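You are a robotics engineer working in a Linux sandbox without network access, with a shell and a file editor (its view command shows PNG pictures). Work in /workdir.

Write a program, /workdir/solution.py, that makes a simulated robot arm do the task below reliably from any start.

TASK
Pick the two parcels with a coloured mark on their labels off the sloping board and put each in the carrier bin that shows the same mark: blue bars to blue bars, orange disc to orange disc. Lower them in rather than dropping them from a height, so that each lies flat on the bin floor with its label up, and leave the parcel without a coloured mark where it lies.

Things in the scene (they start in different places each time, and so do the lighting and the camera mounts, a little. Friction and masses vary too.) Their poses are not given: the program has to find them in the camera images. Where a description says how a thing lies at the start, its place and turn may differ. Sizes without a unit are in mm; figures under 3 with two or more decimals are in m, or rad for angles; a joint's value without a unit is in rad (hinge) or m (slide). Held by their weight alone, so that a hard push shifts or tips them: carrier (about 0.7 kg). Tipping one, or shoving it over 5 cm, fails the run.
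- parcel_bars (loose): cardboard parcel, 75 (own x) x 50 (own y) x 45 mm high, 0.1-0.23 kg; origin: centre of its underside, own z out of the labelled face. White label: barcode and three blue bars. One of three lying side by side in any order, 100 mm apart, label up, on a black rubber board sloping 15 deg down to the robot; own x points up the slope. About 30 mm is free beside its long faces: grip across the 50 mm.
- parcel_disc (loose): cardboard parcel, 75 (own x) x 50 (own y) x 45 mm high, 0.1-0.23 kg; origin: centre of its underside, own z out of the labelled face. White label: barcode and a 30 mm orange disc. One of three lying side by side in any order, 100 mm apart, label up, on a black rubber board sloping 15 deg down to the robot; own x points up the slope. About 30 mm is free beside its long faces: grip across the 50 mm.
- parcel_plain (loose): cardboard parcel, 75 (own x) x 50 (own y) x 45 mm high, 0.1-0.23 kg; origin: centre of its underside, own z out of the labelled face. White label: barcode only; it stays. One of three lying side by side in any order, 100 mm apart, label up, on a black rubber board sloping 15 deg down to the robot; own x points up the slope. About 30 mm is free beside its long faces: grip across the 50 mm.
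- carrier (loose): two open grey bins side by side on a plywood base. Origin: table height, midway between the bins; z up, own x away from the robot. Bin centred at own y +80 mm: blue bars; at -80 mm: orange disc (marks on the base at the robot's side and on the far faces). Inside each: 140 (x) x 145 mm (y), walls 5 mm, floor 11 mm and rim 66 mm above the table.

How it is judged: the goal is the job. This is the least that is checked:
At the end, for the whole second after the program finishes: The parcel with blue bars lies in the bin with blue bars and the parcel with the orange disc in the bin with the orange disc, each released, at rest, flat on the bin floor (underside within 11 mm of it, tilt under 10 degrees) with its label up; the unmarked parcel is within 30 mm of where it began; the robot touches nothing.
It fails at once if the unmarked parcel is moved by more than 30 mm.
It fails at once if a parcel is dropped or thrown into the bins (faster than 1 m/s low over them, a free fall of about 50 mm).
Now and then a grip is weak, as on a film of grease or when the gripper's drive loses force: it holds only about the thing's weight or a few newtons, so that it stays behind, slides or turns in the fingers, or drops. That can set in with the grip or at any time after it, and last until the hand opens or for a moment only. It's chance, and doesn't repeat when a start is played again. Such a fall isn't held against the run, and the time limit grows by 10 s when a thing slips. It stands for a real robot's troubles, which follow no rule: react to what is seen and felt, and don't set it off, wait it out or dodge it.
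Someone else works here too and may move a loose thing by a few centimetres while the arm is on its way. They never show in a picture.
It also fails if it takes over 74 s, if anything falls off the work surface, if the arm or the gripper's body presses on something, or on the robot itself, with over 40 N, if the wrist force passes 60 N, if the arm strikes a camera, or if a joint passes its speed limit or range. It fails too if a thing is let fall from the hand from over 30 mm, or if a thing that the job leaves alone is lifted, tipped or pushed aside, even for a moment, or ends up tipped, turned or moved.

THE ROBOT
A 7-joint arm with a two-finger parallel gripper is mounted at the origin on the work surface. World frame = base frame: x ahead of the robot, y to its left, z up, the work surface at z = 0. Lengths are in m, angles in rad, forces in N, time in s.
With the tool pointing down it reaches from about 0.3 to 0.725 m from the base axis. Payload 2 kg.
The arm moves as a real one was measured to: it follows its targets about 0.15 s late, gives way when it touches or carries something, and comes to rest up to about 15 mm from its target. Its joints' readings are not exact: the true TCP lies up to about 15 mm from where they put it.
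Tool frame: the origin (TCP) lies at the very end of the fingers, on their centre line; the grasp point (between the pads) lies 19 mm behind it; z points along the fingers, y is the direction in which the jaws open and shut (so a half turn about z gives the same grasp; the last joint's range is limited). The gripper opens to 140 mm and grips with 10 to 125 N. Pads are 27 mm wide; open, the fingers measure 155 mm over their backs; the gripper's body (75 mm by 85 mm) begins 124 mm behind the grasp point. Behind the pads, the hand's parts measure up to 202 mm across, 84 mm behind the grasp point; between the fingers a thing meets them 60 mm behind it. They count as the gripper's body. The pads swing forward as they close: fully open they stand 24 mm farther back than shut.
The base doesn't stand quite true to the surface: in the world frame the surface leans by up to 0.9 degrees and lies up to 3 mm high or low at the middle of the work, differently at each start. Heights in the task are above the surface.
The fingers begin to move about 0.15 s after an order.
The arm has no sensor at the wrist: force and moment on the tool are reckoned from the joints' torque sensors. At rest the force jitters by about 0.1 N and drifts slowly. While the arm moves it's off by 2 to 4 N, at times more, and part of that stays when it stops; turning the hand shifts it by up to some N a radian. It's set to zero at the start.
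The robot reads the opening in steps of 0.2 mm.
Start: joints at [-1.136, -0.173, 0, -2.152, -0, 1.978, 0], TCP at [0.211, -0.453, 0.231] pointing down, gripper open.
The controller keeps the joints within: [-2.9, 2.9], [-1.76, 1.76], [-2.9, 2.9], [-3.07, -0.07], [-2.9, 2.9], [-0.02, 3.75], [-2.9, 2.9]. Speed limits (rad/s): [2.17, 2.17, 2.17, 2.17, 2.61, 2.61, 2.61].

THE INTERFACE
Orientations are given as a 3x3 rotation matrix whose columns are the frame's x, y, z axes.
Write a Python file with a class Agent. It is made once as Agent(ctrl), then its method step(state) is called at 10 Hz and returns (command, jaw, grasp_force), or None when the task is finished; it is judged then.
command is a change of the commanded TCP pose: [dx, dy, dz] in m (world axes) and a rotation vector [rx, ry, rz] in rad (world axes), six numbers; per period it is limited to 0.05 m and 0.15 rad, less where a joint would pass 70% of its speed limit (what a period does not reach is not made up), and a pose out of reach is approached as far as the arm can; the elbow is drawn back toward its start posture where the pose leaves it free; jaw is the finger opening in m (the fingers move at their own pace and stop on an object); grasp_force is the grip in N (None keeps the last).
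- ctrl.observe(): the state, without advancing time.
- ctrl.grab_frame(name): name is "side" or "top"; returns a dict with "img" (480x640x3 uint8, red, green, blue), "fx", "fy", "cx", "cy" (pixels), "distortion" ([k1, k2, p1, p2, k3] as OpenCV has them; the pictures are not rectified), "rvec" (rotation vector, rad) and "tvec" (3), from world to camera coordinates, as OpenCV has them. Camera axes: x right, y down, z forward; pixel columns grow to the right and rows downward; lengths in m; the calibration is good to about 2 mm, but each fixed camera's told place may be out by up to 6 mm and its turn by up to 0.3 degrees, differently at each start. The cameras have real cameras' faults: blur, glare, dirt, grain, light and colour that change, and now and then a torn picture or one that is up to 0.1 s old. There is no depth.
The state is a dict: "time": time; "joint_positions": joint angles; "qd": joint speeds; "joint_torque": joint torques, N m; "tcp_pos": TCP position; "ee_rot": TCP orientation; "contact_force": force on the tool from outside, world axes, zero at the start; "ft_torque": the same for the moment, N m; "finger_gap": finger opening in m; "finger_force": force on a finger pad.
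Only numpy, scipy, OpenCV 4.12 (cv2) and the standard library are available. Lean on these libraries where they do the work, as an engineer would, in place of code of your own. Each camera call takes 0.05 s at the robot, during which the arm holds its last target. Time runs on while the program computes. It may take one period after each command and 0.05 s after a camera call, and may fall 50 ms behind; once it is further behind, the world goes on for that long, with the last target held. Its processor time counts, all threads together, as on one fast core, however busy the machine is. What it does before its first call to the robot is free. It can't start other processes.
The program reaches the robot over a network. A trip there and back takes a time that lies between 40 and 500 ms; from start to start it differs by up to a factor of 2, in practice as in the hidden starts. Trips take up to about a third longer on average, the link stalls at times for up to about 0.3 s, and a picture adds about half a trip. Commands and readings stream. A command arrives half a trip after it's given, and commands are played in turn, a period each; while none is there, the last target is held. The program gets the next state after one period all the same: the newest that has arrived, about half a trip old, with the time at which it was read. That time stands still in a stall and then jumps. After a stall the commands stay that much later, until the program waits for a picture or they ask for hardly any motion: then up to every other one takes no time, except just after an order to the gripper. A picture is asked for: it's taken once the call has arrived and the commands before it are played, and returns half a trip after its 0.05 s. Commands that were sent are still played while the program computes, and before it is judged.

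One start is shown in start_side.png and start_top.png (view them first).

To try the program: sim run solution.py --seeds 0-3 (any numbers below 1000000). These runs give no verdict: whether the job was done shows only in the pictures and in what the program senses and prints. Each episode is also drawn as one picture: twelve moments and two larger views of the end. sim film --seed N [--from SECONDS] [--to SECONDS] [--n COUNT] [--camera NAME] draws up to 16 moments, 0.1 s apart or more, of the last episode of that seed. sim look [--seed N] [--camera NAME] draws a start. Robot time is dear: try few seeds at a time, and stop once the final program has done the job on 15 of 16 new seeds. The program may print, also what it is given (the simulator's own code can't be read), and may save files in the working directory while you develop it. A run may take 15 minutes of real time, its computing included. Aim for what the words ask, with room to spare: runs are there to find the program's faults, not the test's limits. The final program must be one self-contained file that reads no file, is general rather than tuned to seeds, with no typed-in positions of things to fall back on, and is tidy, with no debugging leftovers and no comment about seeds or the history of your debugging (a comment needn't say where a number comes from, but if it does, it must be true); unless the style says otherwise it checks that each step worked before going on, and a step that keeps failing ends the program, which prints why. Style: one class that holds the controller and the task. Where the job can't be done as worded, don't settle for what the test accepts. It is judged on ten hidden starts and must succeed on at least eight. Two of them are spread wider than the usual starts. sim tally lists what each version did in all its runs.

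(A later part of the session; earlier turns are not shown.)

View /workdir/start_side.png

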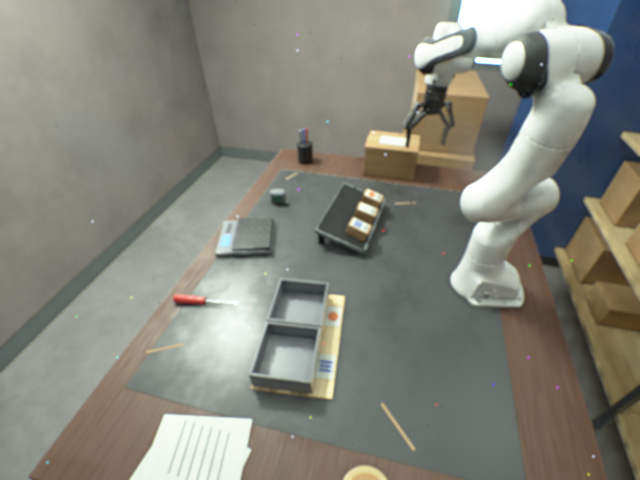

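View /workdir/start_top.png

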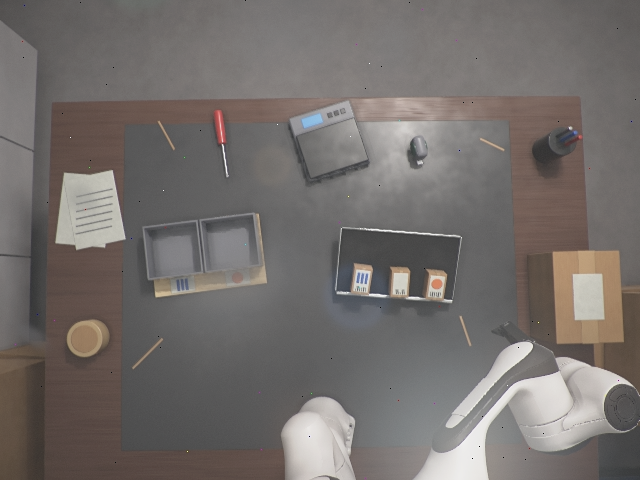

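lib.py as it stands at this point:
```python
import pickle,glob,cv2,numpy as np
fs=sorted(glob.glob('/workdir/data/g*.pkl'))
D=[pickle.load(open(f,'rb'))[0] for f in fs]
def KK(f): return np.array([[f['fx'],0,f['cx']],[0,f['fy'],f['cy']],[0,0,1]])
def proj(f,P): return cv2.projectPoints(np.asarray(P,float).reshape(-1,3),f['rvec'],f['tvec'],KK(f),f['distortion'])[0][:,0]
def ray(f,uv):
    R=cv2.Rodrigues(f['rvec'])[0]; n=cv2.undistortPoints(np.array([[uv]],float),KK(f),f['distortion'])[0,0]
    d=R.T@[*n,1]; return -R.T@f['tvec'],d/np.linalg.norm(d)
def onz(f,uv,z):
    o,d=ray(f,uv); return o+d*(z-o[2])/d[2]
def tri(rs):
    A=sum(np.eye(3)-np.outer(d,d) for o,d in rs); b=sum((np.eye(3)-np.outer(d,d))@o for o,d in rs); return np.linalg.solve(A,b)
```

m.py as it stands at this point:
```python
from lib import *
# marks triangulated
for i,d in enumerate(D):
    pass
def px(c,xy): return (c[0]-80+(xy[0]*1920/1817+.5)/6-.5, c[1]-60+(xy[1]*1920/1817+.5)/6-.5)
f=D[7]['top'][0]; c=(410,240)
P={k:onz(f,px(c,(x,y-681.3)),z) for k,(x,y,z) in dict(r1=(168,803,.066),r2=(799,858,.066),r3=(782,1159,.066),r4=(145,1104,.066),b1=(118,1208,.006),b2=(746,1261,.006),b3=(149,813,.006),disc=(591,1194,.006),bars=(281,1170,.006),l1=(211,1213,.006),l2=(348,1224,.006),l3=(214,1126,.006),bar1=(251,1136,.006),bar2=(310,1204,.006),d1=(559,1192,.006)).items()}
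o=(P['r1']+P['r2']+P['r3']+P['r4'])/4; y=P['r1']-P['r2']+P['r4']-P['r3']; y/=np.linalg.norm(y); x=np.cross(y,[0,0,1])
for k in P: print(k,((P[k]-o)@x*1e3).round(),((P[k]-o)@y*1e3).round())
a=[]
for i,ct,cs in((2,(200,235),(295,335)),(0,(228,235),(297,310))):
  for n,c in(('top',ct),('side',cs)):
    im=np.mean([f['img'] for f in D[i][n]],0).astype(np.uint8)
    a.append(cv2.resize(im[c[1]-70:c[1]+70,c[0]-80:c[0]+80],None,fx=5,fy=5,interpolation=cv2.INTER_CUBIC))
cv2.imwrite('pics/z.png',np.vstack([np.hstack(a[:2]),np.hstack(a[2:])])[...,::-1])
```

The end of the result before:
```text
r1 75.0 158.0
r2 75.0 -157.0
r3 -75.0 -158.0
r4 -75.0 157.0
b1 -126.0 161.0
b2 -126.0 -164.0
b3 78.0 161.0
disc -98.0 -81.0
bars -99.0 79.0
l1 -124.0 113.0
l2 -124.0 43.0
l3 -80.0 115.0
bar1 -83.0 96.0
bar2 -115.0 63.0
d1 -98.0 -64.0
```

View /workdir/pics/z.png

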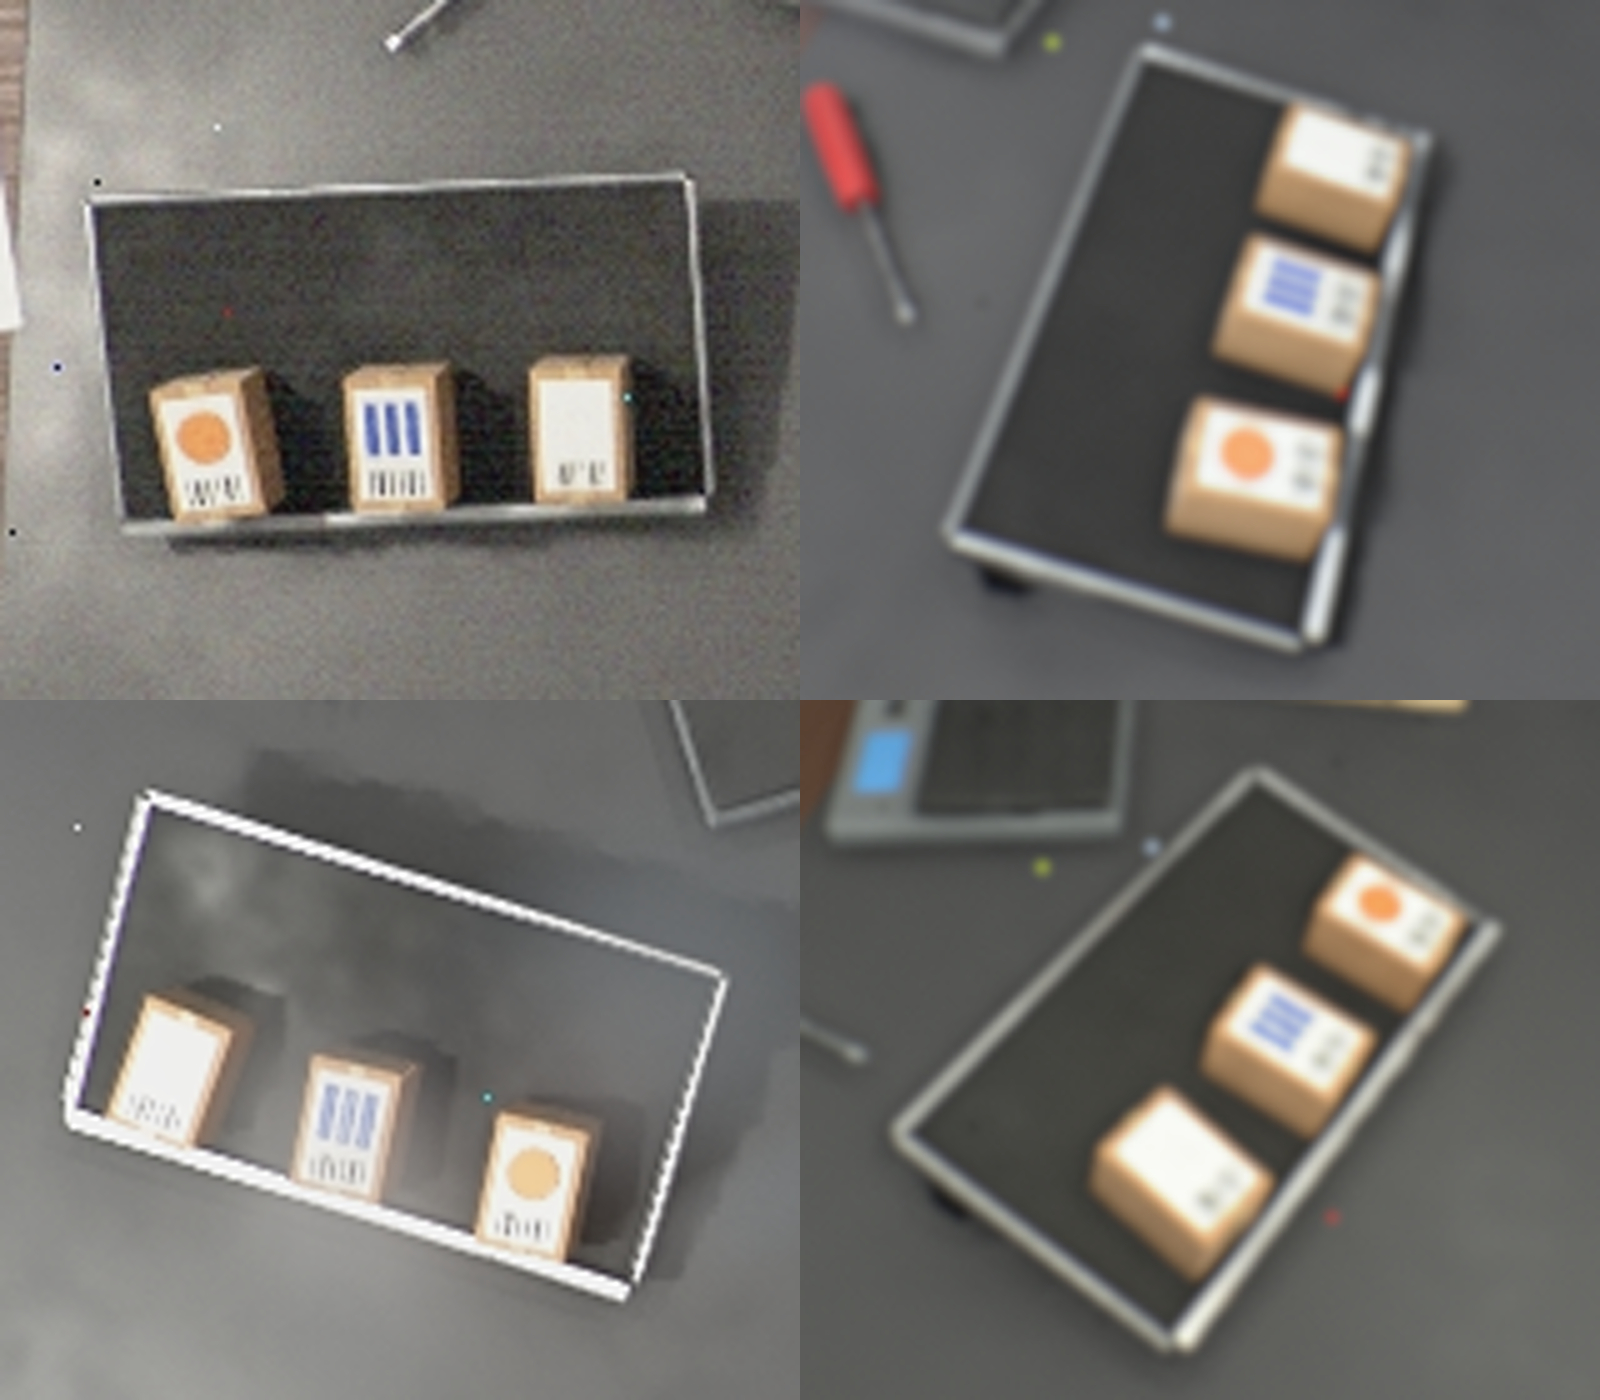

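```bash
cd /workdir; cat > m.py <<'E'
from lib import *
def px(c,xy): return (c[0]-80+(xy[0]%800+.5)/5-.5, c[1]-70+(xy[1]%700+.5)/5-.5)
for i,ct,cs,pts in((2,(200,235),(295,335),dict(fl=((90,204),(952,535)),fr=((688,178),(1145,50)),nr=((706,505),(1422,138)),nl=((124,528),(1315,636)),disc=((204,437),(1247,454)),bars=((393,429),(1292,285)))),
  (0,(228,235),(297,310),dict(fl=((146,796),(899,1130)),fr=((723,976),(1258,773)),nr=((628,1294),(1494,930)),nl=((70,1118),(1182,1342)),disc=((533,1173),(1379,903)),bars=((348,1118),(1282,1021))))):
    P={k:tri([ray(D[i]['top'][0],px(ct,a)),ray(D[i]['side'][0],px(cs,b))]) for k,(a,b) in pts.items()}
    o=(P['fl']+P['fr']+P['nl']+P['nr'])/4;y=P['fl']-P['fr']+P['nl']-P['nr'];y[2]=0;y/=np.linalg.norm(y);x=np.cross(y,[0,0,1]);x=x*np.cos(.2618)+np.array([0,0,np.sin(.2618)]);z=np.cross(x,y)
    print(o)
    for k in P: print(k,P[k].round(3),(np.array([x,y,z])@(P[k]-o)*1e3).round())
E
python3 m.py
```

```text
[0.52110201 0.33482299 0.05319823]
fl [0.601 0.507 0.077] [ 93. 167.  -0.]
fr [0.622 0.174 0.073] [  92. -167.   -4.]
nr [0.441 0.165 0.027] [ -94. -165.   -2.]
nl [0.421 0.494 0.035] [-92. 165.   6.]
disc [0.471 0.434 0.086] [-34. 102.  43.]
bars [0.477 0.331 0.086] [-34.  -1.  43.]
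[0.52509929 0.25473524 0.05736185]
fl [0.662 0.385 0.082] [ 94. 166.   1.]
fr [0.561 0.069 0.075] [  92. -166.   -6.]
nr [0.389 0.126 0.033] [ -94. -164.   -0.]
nl [0.489 0.439 0.039] [-92. 165.   6.]
disc [0.454 0.171 0.088] [ -33. -101.   41.]
bars [0.484 0.271 0.09 ] [-34.   3.  43.]
```

```bash
cd /workdir; cat > vis.py <<'E'
import cv2
import numpy as np
from scipy.spatial.transform import Rotation

cv2.setNumThreads(1)

SLOPE = np.radians(15)
PARCEL = np.array([0.075, 0.050, 0.045])
BOARD_HALF = np.array([0.092, 0.166])
BOARD_Z = 0.056
ROW_X, PITCH = -0.043, 0.100
BIN_Y = {"bars": 0.080, "disc": -0.080}
FLOOR_Z, RIM_Z, BASE_Z = 0.011, 0.066, 0.006

def pose(xyz=(0, 0, 0), rotvec=(0, 0, 0)):
    T = np.eye(4)
    T[:3, :3] = cv2.Rodrigues(np.array(rotvec, float))[0]
    T[:3, 3] = xyz
    return T

def planar(p):
    return pose((p[0], p[1], 0), (0, 0, p[2]))

def apply(T, points):
    return np.asarray(points) @ T[:3, :3].T + T[:3, 3]

def rect(x0, x1, y0, y1, z):
    return np.array([[x0, y0, z], [x1, y0, z], [x1, y1, z], [x0, y1, z]], float)

def walls(x0, x1, y0, y1, z0, z1):
    low, high = rect(x0, x1, y0, y1, z0), rect(x0, x1, y0, y1, z1)
    return [np.array([low[i - 1], low[i], high[i], high[i - 1]]) for i in range(4)]

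def mark(kind, x, y, z, size):
    h = size / 2
    if kind == "disc":
        a = np.linspace(0, 2 * np.pi, 12, endpoint=False)
        return [("disc", np.c_[x + h * np.cos(a), y + h * np.sin(a), np.full(12, z)])]
    if kind == "bars":
        return [("bars", rect(x - h, x + h, y + c - h / 4.2, y + c + h / 4.2, z)) for c in (-.78 * h, 0, .78 * h)]
    return []

def parcel_model(kind):
    x, y, z = PARCEL / 2
    faces = [(f"side{i}", w) for i, w in enumerate(walls(-x, x, -y, y, -z, z))]
    faces += [("under", rect(-x, x, -y, y, -z)[::-1]), ("card", rect(-x, x, -y, y, z)),
              ("label", rect(-.033, .033, -.021, .021, z)), ("code", rect(-.029, -.015, -.015, .015, z))]
    return faces + mark(kind, .009, 0, z, .030)

def board_model():
    x, y = BOARD_HALF
    faces = [("frame", rect(-x - .004, x + .002, -y - .002, y + .002, 0)),
             ("rubber", rect(-x + .004, x - .002, -y + .002, y - .002, 0))]
    return faces

def carrier_model():
    faces = [("wood", rect(-.126, .078, -.1625, .1625, BASE_Z))]
    for kind, y in BIN_Y.items():
        faces += [("label", rect(-.123, -.077, y - .035, y + .035, BASE_Z))] + mark(kind, -.099, y, BASE_Z, .034)
    for kind, y in reversed(BIN_Y.items()):
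        ...
    return faces
E
echo
```

```bash
cd /workdir; cat > vis.py <<'E'
import cv2
import numpy as np
from scipy.spatial.transform import Rotation

cv2.setNumThreads(1)

SLOPE = np.radians(15)
PARCEL = np.array([0.075, 0.050, 0.045])
BOARD_HALF = np.array([0.092, 0.166])
BOARD_Z = 0.056
ROW_X, PITCH = -0.043, 0.100
BIN_Y = {"bars": 0.080, "disc": -0.080}
FLOOR_Z, RIM_Z, BASE_Z = 0.011, 0.066, 0.006
COLOURS = dict(ground=(95, 95, 95), rubber=(50, 50, 50), frame=(200, 200, 200), card=(200, 155, 110),
               label=(235, 235, 235), code=(170, 170, 170), disc=(235, 140, 70), bars=(70, 90, 190),
               wood=(215, 185, 130), floor=(150, 150, 150), wall=(115, 115, 115), rim=(160, 160, 160),
               hand=(30, 30, 30))

def pose(xyz=(0, 0, 0), rotvec=(0, 0, 0)):
    T = np.eye(4)
    T[:3, :3] = cv2.Rodrigues(np.array(rotvec, float))[0]
    T[:3, 3] = xyz
    return T

def planar(p):
    return pose((p[0], p[1], 0), (0, 0, p[2]))

def apply(T, points):
    return np.asarray(points) @ T[:3, :3].T + T[:3, 3]

def rect(x0, x1, y0, y1, z):
    return np.array([[x0, y0, z], [x1, y0, z], [x1, y1, z], [x0, y1, z]], float)

def walls(x0, x1, y0, y1, z0, z1):
    low, high = rect(x0, x1, y0, y1, z0), rect(x0, x1, y0, y1, z1)
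    return [np.array([low[i - 1], low[i], high[i], high[i - 1]]) for i in range(4)]

def mark(kind, x, y, z, size):
    h = size / 2
    if kind == "disc":
        a = np.linspace(0, 2 * np.pi, 12, endpoint=False)
        return [("disc", np.c_[x + h * np.cos(a), y + h * np.sin(a), np.full(12, z)])]
    if kind == "bars":
        return [("bars", rect(x - h, x + h, y + c - h / 4.2, y + c + h / 4.2, z)) for c in (-.78 * h, 0, .78 * h)]
    return []

def solid(faces, flat=False):
    polys = [p for _, p in faces]
    points = np.vstack(polys)
    return dict(names=[n for n, _ in faces], points=points, flat=flat, centre=points.mean(0),
                starts=np.cumsum([0] + [len(p) for p in polys]),
                normals=np.array([np.cross(p[1] - p[0], p[2] - p[1]) for p in polys]))

def parcel_model(kind):
    x, y, z = PARCEL / 2
    faces = [(f"card {i}", w) for i, w in enumerate(walls(-x, x, -y, y, -z, z))]
    faces += [("card under", rect(-x, x, -y, y, -z)[::-1]), ("card top", rect(-x, x, -y, y, z)),
              ("label", rect(-.033, .033, -.021, .021, z)), ("code", rect(-.029, -.015, -.015, .015, z))]
    return [solid(faces + mark(kind, .009, 0, z, .030))]

def board_model():
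    x, y = BOARD_HALF
    return [solid([("frame", rect(-x - .004, x + .003, -y - .003, y + .003, 0)),
                   ("rubber", rect(-x + .004, x - .002, -y + .002, y - .002, 0))], flat=True)]

def carrier_model():
    base, bins = [("wood", rect(-.126, .078, -.1625, .1625, BASE_Z))], []
    for kind, y in BIN_Y.items():
        base += [("label", rect(-.123, -.077, y - .035, y + .035, BASE_Z))] + mark(kind, -.099, y, BASE_Z, .034)
        inner, outer = (-.070, .070, y - .0725, y + .0725), (-.075, .075, y - .0775, y + .0775)
        a, b = rect(*outer, RIM_Z), rect(*inner, RIM_Z)
        bins.append(solid([("floor", rect(*inner, FLOOR_Z))]
                          + [(f"wall in {i}", w[::-1]) for i, w in enumerate(walls(*inner, FLOOR_Z, RIM_Z))]
                          + [(f"wall out {i}", w) for i, w in enumerate(walls(*outer, BASE_Z, RIM_Z))]
                          + [("rim", np.array([a[i - 1], a[i], b[i], b[i - 1]])) for i in range(4)]))
    return [solid(base, flat=True)] + bins

BOARD, CARRIER = board_model(), carrier_model()
PARCELS = {k: parcel_model(k) for k in ("bars", "disc", "plain")}
BOARD_TILT = pose((0, 0, BOARD_Z), (0, -SLOPE, 0))

def make_view(frames):
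    f = frames[0]
    T = pose(f["tvec"], f["rvec"])
    img = np.median([g["img"] for g in frames], 0) if len(frames) > 1 else f["img"]
    return dict(img=img.astype(np.float32), rvec=np.array(f["rvec"], float), tvec=np.array(f["tvec"], float), dist=np.array(f["distortion"], float),
                K=np.array([[f["fx"], 0, f["cx"]], [0, f["fy"], f["cy"]], [0, 0, 1]]), eye=np.linalg.inv(T)[:3, 3], T=T)

def project(view, points):
    c = apply(view["T"], np.reshape(points, (-1, 3)))
    x, y = c[:, 0] / c[:, 2], c[:, 1] / c[:, 2]
    k1, k2, p1, p2, k3 = view["dist"]
    r = x * x + y * y
    g = 1 + r * (k1 + r * (k2 + r * k3))
    d = np.c_[x * g + 2 * p1 * x * y + p2 * (r + 2 * x * x), y * g + p1 * (r + 2 * y * y) + 2 * p2 * x * y]
    return d * view["K"][[0, 1], [0, 1]] + view["K"][:2, 2]

def back_project(view, pixel, z):
    n = cv2.undistortPoints(np.array([[pixel]], float), view["K"], view["dist"])[0, 0]
    ray = view["T"][:3, :3].T @ [*n, 1]
    return view["eye"] + ray * (z - view["eye"][2]) / ray[2]

SUB = 3
def coverage(view, things, names, box):
    """Share of each pixel of the box that each named surface covers."""
    x0, y0, w, h = box
    canvas = np.zeros((h * SUB, w * SUB), np.uint8)
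    solids = [(s, T) for model, T in things for s in model]
    solids.sort(key=lambda e: -np.inf if e[0]["flat"] else -np.linalg.norm(apply(e[1], e[0]["centre"]) - view["eye"]))
    for s, T in solids:
        points = apply(T, s["points"])
        pixels = np.round(((project(view, points) - (x0, y0) + .5) * SUB - .5) * 16).astype(np.int32)
        facing = np.sum((s["normals"] @ T[:3, :3].T) * (view["eye"] - points[s["starts"][:-1]]), 1) > 0
        for i in np.flatnonzero(facing):
            cv2.fillConvexPoly(canvas, pixels[s["starts"][i]:s["starts"][i + 1]], names.index(s["names"][i]), cv2.LINE_8, 4)
    cell = ((np.arange(h * SUB) // SUB * w)[:, None] + np.arange(w * SUB) // SUB) * len(names)
    counts = np.bincount((cell + canvas).ravel(), minlength=h * w * len(names))
    return counts.reshape(h, w, -1).astype(np.float32) / SUB ** 2

def surface_names(things):
    return ["ground"] + sorted({n for model, _ in things for s in model for n in s["names"]})

def outline(view, things):
    return np.vstack([project(view, apply(T, s["points"])) for model, T in things for s in model])

def window(view, things, margin):
    px = outline(view, things)
    size = view["img"].shape[1::-1]
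    lo = np.clip(px.min(0) - margin, 0, np.subtract(size, 8)).astype(int)
    hi = np.clip(px.max(0) + margin + 1, lo + 8, size).astype(int)
    return (*lo, *(hi - lo))

def crop(img, box):
    return img[box[1]:box[1] + box[3], box[0]:box[0] + box[2]]

def band(img, fine, coarse=13):
    return cv2.GaussianBlur(img, (0, 0), fine) - cv2.blur(img, (coarse, coarse))

def fit(view, things_at, p, steps, fixed=(), blurs=(1.6, 1.6, 1.0, 1.0, 1.0)):
    """Gauss-Newton fit of the parameters p so that the drawn model matches the picture."""
    p = np.array(p, float)
    fixed = list(fixed)
    names = surface_names(things_at(p) + fixed)
    box = window(view, things_at(p), 9)
    nominal = np.array([COLOURS[n.split()[0]] for n in names], np.float32)
    trust = 1.0
    for blur in blurs:
        mask = np.zeros(box[:1:-1], np.uint8)
        cv2.fillConvexPoly(mask, cv2.convexHull(np.round(outline(view, things_at(p)) - box[:2]).astype(np.int32)), 1)
        mask = cv2.dilate(mask, np.ones((7, 7), np.uint8)) > 0
        if mask.sum() < 50: return p, 0.0, {}
        own = np.hypot(blur, view["blur"])
        seen = band(crop(view["img"], box), blur)[mask]
        cover = coverage(view, things_at(p) + fixed, names, box)
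        A = band(cover, own)[mask]
        w = np.ones((len(A), 1), np.float32)
        for _ in range(3):
            drawn = A @ nominal
            gain = max((w * drawn * seen).sum() / ((w * drawn * drawn).sum() + 1e-6), 0.05)
            colours = np.linalg.solve(A.T @ (w * A) + np.eye(len(names)), A.T @ (w * seen) + gain * nominal).astype(np.float32)
            residual = seen - A @ colours
            size = (residual ** 2).sum(1, keepdims=True)
            w = 1 / (1 + size / (4 * np.median(size) + 10))
        shown = lambda q: band(coverage(view, things_at(q) + fixed, names, box) @ colours, own)[mask]
        J = np.stack([(shown(p + d) - shown(p - d)).ravel() / 2 for d in np.diag(steps)], 1)
        wJ = J * np.repeat(w, 3)[:, None]
        H = wJ.T @ J
        p += np.clip(1.3 * np.linalg.solve(H + 1e-3 * np.eye(len(p)) * (1+np.trace(H)), wJ.T @ residual.ravel()), -3, 3) * steps
    score = 1 - size.sum() / ((seen ** 2).sum() + 1e-6)
    return p, score, dict(zip(names, colours))

def features(img):
    """Brightness and warmth with the local contrast evened out."""
    f = band(np.dstack([img.mean(2), img[..., 0] - img[..., 2]]), .8, 15)
    return f / np.sqrt(cv2.blur((f ** 2).sum(2), (15, 15)) + 100)[..., None]

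CELL = 0.005
AREA = (0.05, 1.0, -0.75, 0.75)
def search(view, things, z, count=3):
    """Best few (x, y, yaw) of a group of things anywhere on the table, seen from above."""
    xs, ys = np.arange(AREA[0], AREA[1], CELL), np.arange(AREA[2], AREA[3], CELL)
    grid = np.stack(np.meshgrid(xs, ys, [z], indexing="ij"), -1)
    maps = project(view, grid).reshape(len(xs), len(ys), 2).astype(np.float32)
    plan = features(cv2.remap(cv2.GaussianBlur(view["img"], (0, 0), .7), maps, None, cv2.INTER_LINEAR, borderMode=cv2.BORDER_REPLICATE))
    n, height = 45, 1.3
    f = height / CELL
    T = pose((0, 0, z + height), np.array([1, 1, 0]) * np.pi / np.sqrt(2))
    above = dict(T=T, eye=np.array([0, 0, z + height]), dist=np.zeros(5), K=np.array([[f, 0, n], [0, f, n], [0, 0, 1]]))
    names = surface_names(things)
    cover = coverage(above, things, names, (0, 0, 2 * n + 1, 2 * n + 1))
    template = features(cover @ np.array([COLOURS[k.split()[0]] for k in names], np.float32))
    found = []
    for deg in range(-88, 89, 4):
        turned = cv2.warpAffine(template, cv2.getRotationMatrix2D((n, n), deg, 1), template.shape[:2])
        _, score, _, (j, i) = cv2.minMaxLoc(cv2.matchTemplate(plan, turned, cv2.TM_CCORR))
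        found.append((score / (turned ** 2).sum(), np.array([xs[i + n], ys[j + n], np.radians(deg)])))
    best = []
    for score, p in sorted(found, key=lambda e: -e[0]):
        if all(np.linalg.norm((p - q) * (1, 1, .1)) > .03 for _, q in best):
            best.append((score, p))
    return best[:count]

def slot(i):
    return pose((ROW_X, (i - 1) * PITCH, PARCEL[2] / 2))
def board_things(p):
    T = planar(p) @ BOARD_TILT
    return [(BOARD, T)] + [(PARCELS["plain"], T @ slot(i)) for i in range(3)]
def carrier_things(p):
    return [(CARRIER, planar(p))]
STEPS = np.array([.002, .002, .015])
E
cat > t1.py <<'E'
from lib import D
from vis import *
import time
out=[]
def draw(v,things,box,s=4):
    im=cv2.resize(crop(v['img'],box).astype(np.uint8),None,fx=s,fy=s,interpolation=cv2.INTER_CUBIC)
    for m,T in things:
        for so in m:
            px=(project(v,apply(T,so['points']))-box[:2]+.5)*s-.5
            for a,b in zip(so['starts'][:-1],so['starts'][1:]): cv2.polylines(im,[np.round(px[a:b]).astype(np.int32)],True,(0,255,0),1)
    return im
if __name__=='__main__':
  for i,d in enumerate(D):
    V={n:make_view(d[n]) for n in d}; V['top']['blur']=.5; V['side']['blur']=1.1
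    for th,z in((board_things,.07),(carrier_things,.02)):
        t=time.process_time(); c=search(V['top'],th((0,0,0)),z); t1=time.process_time()
        p,s,_=fit(V['top'],th,c[0][1],STEPS); t2=time.process_time()
        q,s2,_=fit(V['side'],th,p,STEPS,blurs=(2.5,2.5,1.6,1,1))
        print(i,[round(float(x[0]),2) for x in c],((c[0][1]-p)*1e3).round(),p.round(3),round(s,2),((q-p)*1e3).round(1),round(s2,2),round(t1-t,2),round(t2-t1,2))
E
python3 t1.py
```

```text
0 [0.76, 0.25, 0.24] [ 0.  3. 32.] [ 0.53   0.257 -0.312] 0.78 [-6.6 -1.5  0.9] 0.84 1.18 0.2
0 [0.74, 0.37, 0.31] [  2.  -2. -26.] [ 0.603 -0.263  0.096] 0.84 [-7.4  7.9  7.7] 0.89 1.17 0.19
1 [0.79, 0.27, 0.26] [-3. -2. 18.] [ 0.538 -0.178  0.331] 0.8 [ 3.7 -4.3 -7. ] 0.57 1.2 0.21
1 [0.6, 0.31, 0.3] [ 5.  2. 36.] [ 0.59   0.308 -0.036] 0.67 [  2.  -12.7  -2.8] 0.84 1.16 0.18
2 [0.81, 0.31, 0.31] [3. 1. 7.] [0.522 0.334 0.063] 0.76 [ 0.9  3.7 -2.4] 0.8 1.17 0.19
2 [0.59, 0.32, 0.26] [  0.   1. -10.] [ 0.645 -0.236 -0.199] 0.87 [ 0.4 12.4 -1.4] 0.91 1.18 0.21
3 [0.8, 0.33, 0.25] [-2.  2. -3.] [0.512 0.298 0.143] 0.73 [2.1 2.9 7.6] 0.67 1.17 0.19
3 [0.67, 0.29, 0.28] [ 0. -3.  9.] [ 0.48  -0.267 -0.149] 0.8 [6.  2.5 9.5] 0.88 1.17 0.21
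4 [0.83, 0.31, 0.29] [ 1.  0. 13.] [ 0.559 -0.18   0.127] 0.76 [-0.1  6.   3. ] 0.77 1.31 0.23
4 [0.29, 0.28, 0.28] [-1.  4.  4.] [0.596 0.196 1.392] 0.07 [ -3.8  -3.7 -15.9] 0.12 1.35 0.25
5 [0.87, 0.29, 0.26] [ -1.  -1. -14.] [ 0.556 -0.264  0.154] 0.82 [ 3.  10.2 15.2] 0.43 1.3 0.22
5 [0.66, 0.28, 0.28] [ 2.  1. -7.] [ 0.513  0.229 -0.203] 0.67 [-2.  -4.5 -0.3] 0.83 1.31 0.25
6 [0.77, 0.25, 0.23] [-3. -2. 12.] [ 0.433  0.132 -0.501] 0.6 [ 3.5  3.4 -0.3] 0.72 1.31 0.28
6 [0.69, 0.29, 0.27] [2. 1. 3.] [ 0.578 -0.266 -0.073] 0.83 [ 0.9  1.6 -4.9] 0.83 1.32 0.23
7 [0.8, 0.27, 0.25] [-1. -2.  1.] [0.506 0.277 0.348] 0.73 [-3.6 -3.   3.1] 0.78 1.31 0.28
7 [0.69, 0.28, 0.28] [ 4. -2. -8.] [ 0.536 -0.273 -0.062] 0.81 [-3.6 -4.5  7.3] 0.77 1.31 0.24
8 [0.84, 0.29, 0.29] [ -1.   3. -14.] [ 0.476 -0.138  0.014] 0.76 [4.  5.5 7.1] 0.77 1.3 0.22
8 [0.26, 0.25, 0.23] [  4.  -3. -13.] [ 0.696  0.173 -1.523] 0.14 [  2.2  -2.2 -33.9] 0.05 1.36 0.2
9 [0.81, 0.33, 0.26] [-1.  1. 15.] [ 0.506 -0.251  0.125] 0.75 [-3.3 20.5  9.8] 0.47 1.3 0.22
9 [0.47, 0.35, 0.23] [ 2.  1. 27.] [0.613 0.269 0.183] 0.47 [-10.1   4.    7.5] 0.85 1.28 0.25
10 [0.76, 0.36, 0.27] [ -1.   1. -32.] [ 0.666  0.299 -0.248] 0.76 [-1.2  8.   2.9] 0.73 1.27 0.25
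10 [0.79, 0.33, 0.26] [-2.  1. -8.] [ 0.467 -0.281  0.148] 0.84 [ 0.3 10.6  5.7] 0.85 1.29 0.23
11 [0.79, 0.28, 0.25] [-3. -1.  1.] [0.473 0.241 0.139] 0.72 [11.1  3.1 -2. ] 0.77 1.3 0.22
11 [0.46, 0.31, 0.25] [  2.  -4. -44.] [ 0.563 -0.266 -0.166] 0.62 [10.3  2.2  0.8] 0.7 1.28 0.24
```

```bash
cd /workdir; python3 - <<'E'
s=open('vis.py').read()
a=s.index('CELL = 0.005'); b=s.index('def slot(i)')
s=s[:a]+'''CELL = 0.005
PLAN_X, PLAN_Y = 0.08 + CELL * np.arange(180), -0.72 + CELL * np.arange(288)
def plan_view(view, z):
    grid = np.stack(np.meshgrid(PLAN_X, PLAN_Y, [z], indexing="ij"), -1)
    maps = project(view, grid).reshape(len(PLAN_X), len(PLAN_Y), 2).astype(np.float32)
    return cv2.remap(cv2.GaussianBlur(view["img"], (0, 0), .7), maps, None, cv2.INTER_LINEAR, borderMode=cv2.BORDER_REPLICATE)

def paint(cover, names):
    return cover @ np.array([COLOURS[k.split()[0]] for k in names], np.float32)

def search(view, things, layers, count=3):
    """Best few (x, y, yaw) of a group of things anywhere on the table, seen from above."""
    n, far = 45, 100.0
    above = dict(T=pose((0, 0, far), np.array([1, 1, 0]) * np.pi / np.sqrt(2)), eye=np.array([0, 0, far]),
                 dist=np.zeros(5), K=np.array([[far / CELL, 0, n], [0, far / CELL, n], [0, 0, 1]]))
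    names = surface_names(things)
    cover = coverage(above, things, names, (0, 0, 2 * n + 1, 2 * n + 1))
    drawn = features(paint(cover, names))
    template = np.dstack([drawn * cv2.dilate(cover[..., [names.index(k) for k in keys]].sum(2), np.ones((5, 5)))[..., None]
                          for keys in layers.values()])
    plan = np.dstack([features(plan_view(view, z)) for z in layers])
    shape = plan.shape[:2]
    spectrum = fft.rfft2(plan.transpose(2, 0, 1))
    found = []
    for deg in range(-88, 89, 4):
        turned = cv2.warpAffine(template, cv2.getRotationMatrix2D((n, n), deg, 1), template.shape[:2])
        match = fft.irfft2((spectrum * fft.rfft2(turned.transpose(2, 0, 1), shape).conj()).sum(0), shape)
        _, score, _, (j, i) = cv2.minMaxLoc(np.roll(match, (n, n), (0, 1)))
        found.append((score / (turned ** 2).sum(), np.array([PLAN_X[i], PLAN_Y[j], np.radians(deg)])))
    best = []
    for score, p in sorted(found, key=lambda e: -e[0]):
        if all(np.linalg.norm((p - q) * (1, 1, .1)) > .03 for _, q in best):
            best.append((score, p))
    return best[:count]

BOARD_LAYERS = {BOARD_Z: ["frame"], BOARD_Z + .032: ["card top", "label", "code"]}
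CARRIER_LAYERS = {BASE_Z: ["wood", "label", "bars", "disc"], RIM_Z: ["rim"]}
'''+s[b:]
s=s.replace("from scipy.spatial","from scipy import fft\nfrom scipy.spatial")
open('vis.py','w').write(s)
E
sed -i 's/(board_things,.07),(carrier_things,.02)/(board_things,BOARD_LAYERS),(carrier_things,CARRIER_LAYERS)/' t1.py; python3 t1.py
```

```text
0 [0.93, 0.27, 0.26] [ 0. -2. 32.] [ 0.53   0.257 -0.311] 0.78 [-6.7 -1.4  0.1] 0.84 0.19 0.24
0 [0.71, 0.34, 0.23] [-2.  3. 44.] [ 0.602 -0.263  0.095] 0.85 [-7.3  7.9  8.1] 0.89 0.17 0.23
1 [0.87, 0.28, 0.28] [ 2.  3. 19.] [ 0.538 -0.178  0.331] 0.81 [ 3.5 -4.5 -6.6] 0.57 0.21 0.25
1 [0.54, 0.26, 0.24] [  2.   1. -30.] [ 0.588  0.304 -0.04 ] 0.79 [ 3.4 -8.8  1.6] 0.84 0.22 0.22
2 [0.75, 0.36, 0.31] [3. 1. 7.] [0.522 0.334 0.063] 0.76 [ 0.9  3.7 -2.4] 0.8 0.2 0.22
2 [0.73, 0.3, 0.22] [  0.   1. -10.] [ 0.645 -0.236 -0.199] 0.87 [ 0.4 12.4 -1.4] 0.91 0.2 0.24
3 [0.9, 0.3, 0.27] [ 3.  3. -3.] [0.512 0.297 0.143] 0.73 [2.  3.2 7.6] 0.67 0.22 0.23
3 [0.62, 0.32, 0.27] [ 0. -3.  9.] [ 0.48  -0.267 -0.149] 0.8 [6.  2.5 9.5] 0.88 0.23 0.25
4 [0.79, 0.31, 0.28] [ 1.  0. 13.] [ 0.559 -0.18   0.127] 0.76 [-0.1  6.   3. ] 0.77 0.24 0.23
4 [0.38, 0.29, 0.29] [ 3.  3. 10.] [ 0.582  0.322 -0.15 ] 0.49 [-0.9  3.4 -3.6] 0.64 0.23 0.25
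5 [0.89, 0.29, 0.27] [  4.  -1. -13.] [ 0.556 -0.264  0.152] 0.83 [ 2.7 10.3 14.2] 0.44 0.23 0.24
5 [0.61, 0.25, 0.25] [-2. -1. -4.] [ 0.512  0.226 -0.205] 0.7 [-0.9 -2.   1.5] 0.84 0.23 0.26
6 [0.87, 0.27, 0.27] [ 2.  3. 14.] [ 0.433  0.132 -0.502] 0.63 [3.5 3.  1. ] 0.72 0.24 0.28
6 [0.7, 0.32, 0.3] [2. 1. 3.] [ 0.578 -0.266 -0.073] 0.83 [ 0.9  1.6 -4.9] 0.83 0.23 0.24
7 [0.8, 0.36, 0.27] [-1.  3.  2.] [0.506 0.277 0.347] 0.73 [-3.7 -3.1  4.4] 0.78 0.22 0.26
7 [0.71, 0.31, 0.24] [-1. -2. -8.] [ 0.536 -0.273 -0.062] 0.82 [-3.5 -4.7  6.8] 0.77 0.22 0.24
8 [0.84, 0.3, 0.28] [  4.  -2. -14.] [ 0.476 -0.138  0.014] 0.77 [3.9 5.7 6.1] 0.77 0.24 0.23
8 [0.45, 0.22, 0.2] [ 1. -2. -4.] [0.644 0.307 0.143] 0.64 [ 4.8 -0.7 -0.7] 0.69 0.25 0.27
9 [0.84, 0.33, 0.29] [-1.  1. 15.] [ 0.506 -0.251  0.125] 0.75 [-3.3 20.5  9.8] 0.47 0.23 0.23
9 [0.49, 0.34, 0.18] [ 1.  2. 27.] [0.609 0.263 0.182] 0.69 [-6.5 10.2  7.7] 0.86 0.23 0.26
10 [0.84, 0.3, 0.27] [-1.  1. 38.] [ 0.666  0.299 -0.247] 0.77 [-1.2  8.   2. ] 0.73 0.23 0.24
10 [0.79, 0.31, 0.22] [-2.  1. -8.] [ 0.467 -0.281  0.148] 0.84 [ 0.3 10.6  5.7] 0.85 0.24 0.24
11 [0.83, 0.25, 0.24] [ 2. -1.  1.] [0.473 0.241 0.139] 0.72 [11.   3.1 -1.5] 0.77 0.24 0.23
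11 [0.43, 0.3, 0.24] [ 3. -2. 20.] [ 0.562 -0.263 -0.159] 0.69 [11.3 -0.9 -7.4] 0.7 0.24 0.25
```

```bash
cd /workdir; cat > t2.py <<'E'
from t1 import *
rows=[]
for i in (1,4,8,9):
    d=D[i]
    V={n:make_view(d[n]) for n in d}; V['top']['blur']=.5; V['side']['blur']=1.1
    th=carrier_things
    c=search(V['top'],th((0,0,0)),CARRIER_LAYERS)
    p=c[0][1]
    for k in range(4):
        p,s,_=fit(V['top'],th,p,STEPS); print(i,p.round(4),s)
    q,s,_=fit(V['side'],th,p,STEPS,blurs=(2.5,2.5,1.6,1,1,1,1))
    r=[]
    for n,pp in(('top',p),('side',q)):
        c=project(V[n],apply(planar(pp),[[-.02,0,.03]]))[0].astype(int); box=(c[0]-80,c[1]-60,160,120)
        r.append(draw(V[n],th(pp),box,3));r.append(draw(V[n],[],box,3))
    rows.append(np.hstack(r))
cv2.imwrite('pics/z.png',np.vstack(rows)[...,::-1])
E
python3 t2.py
```

View /workdir/pics/z.png

```text
1 [ 0.5884  0.3037 -0.04  ] 0.7929669
1 [ 0.5884  0.3037 -0.0401] 0.7937447
1 [ 0.5883  0.3037 -0.0401] 0.79370636
1 [ 0.5884  0.3037 -0.0401] 0.7936373
4 [ 0.582   0.3219 -0.1499] 0.49246728
4 [ 0.5818  0.3219 -0.1499] 0.50025916
4 [ 0.5818  0.3219 -0.1499] 0.4994465
4 [ 0.5818  0.3219 -0.15  ] 0.49952376
8 [0.6436 0.307  0.1435] 0.6427919
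8 [0.6436 0.307  0.1435] 0.643294
8 [0.6436 0.307  0.1435] 0.6428748
8 [0.6436 0.307  0.1435] 0.64324206
9 [0.6091 0.2628 0.1822] 0.68631625
9 [0.6091 0.2627 0.1819] 0.6862086
9 [0.6091 0.2626 0.182 ] 0.68688345
9 [0.6091 0.2626 0.182 ] 0.68691504
```

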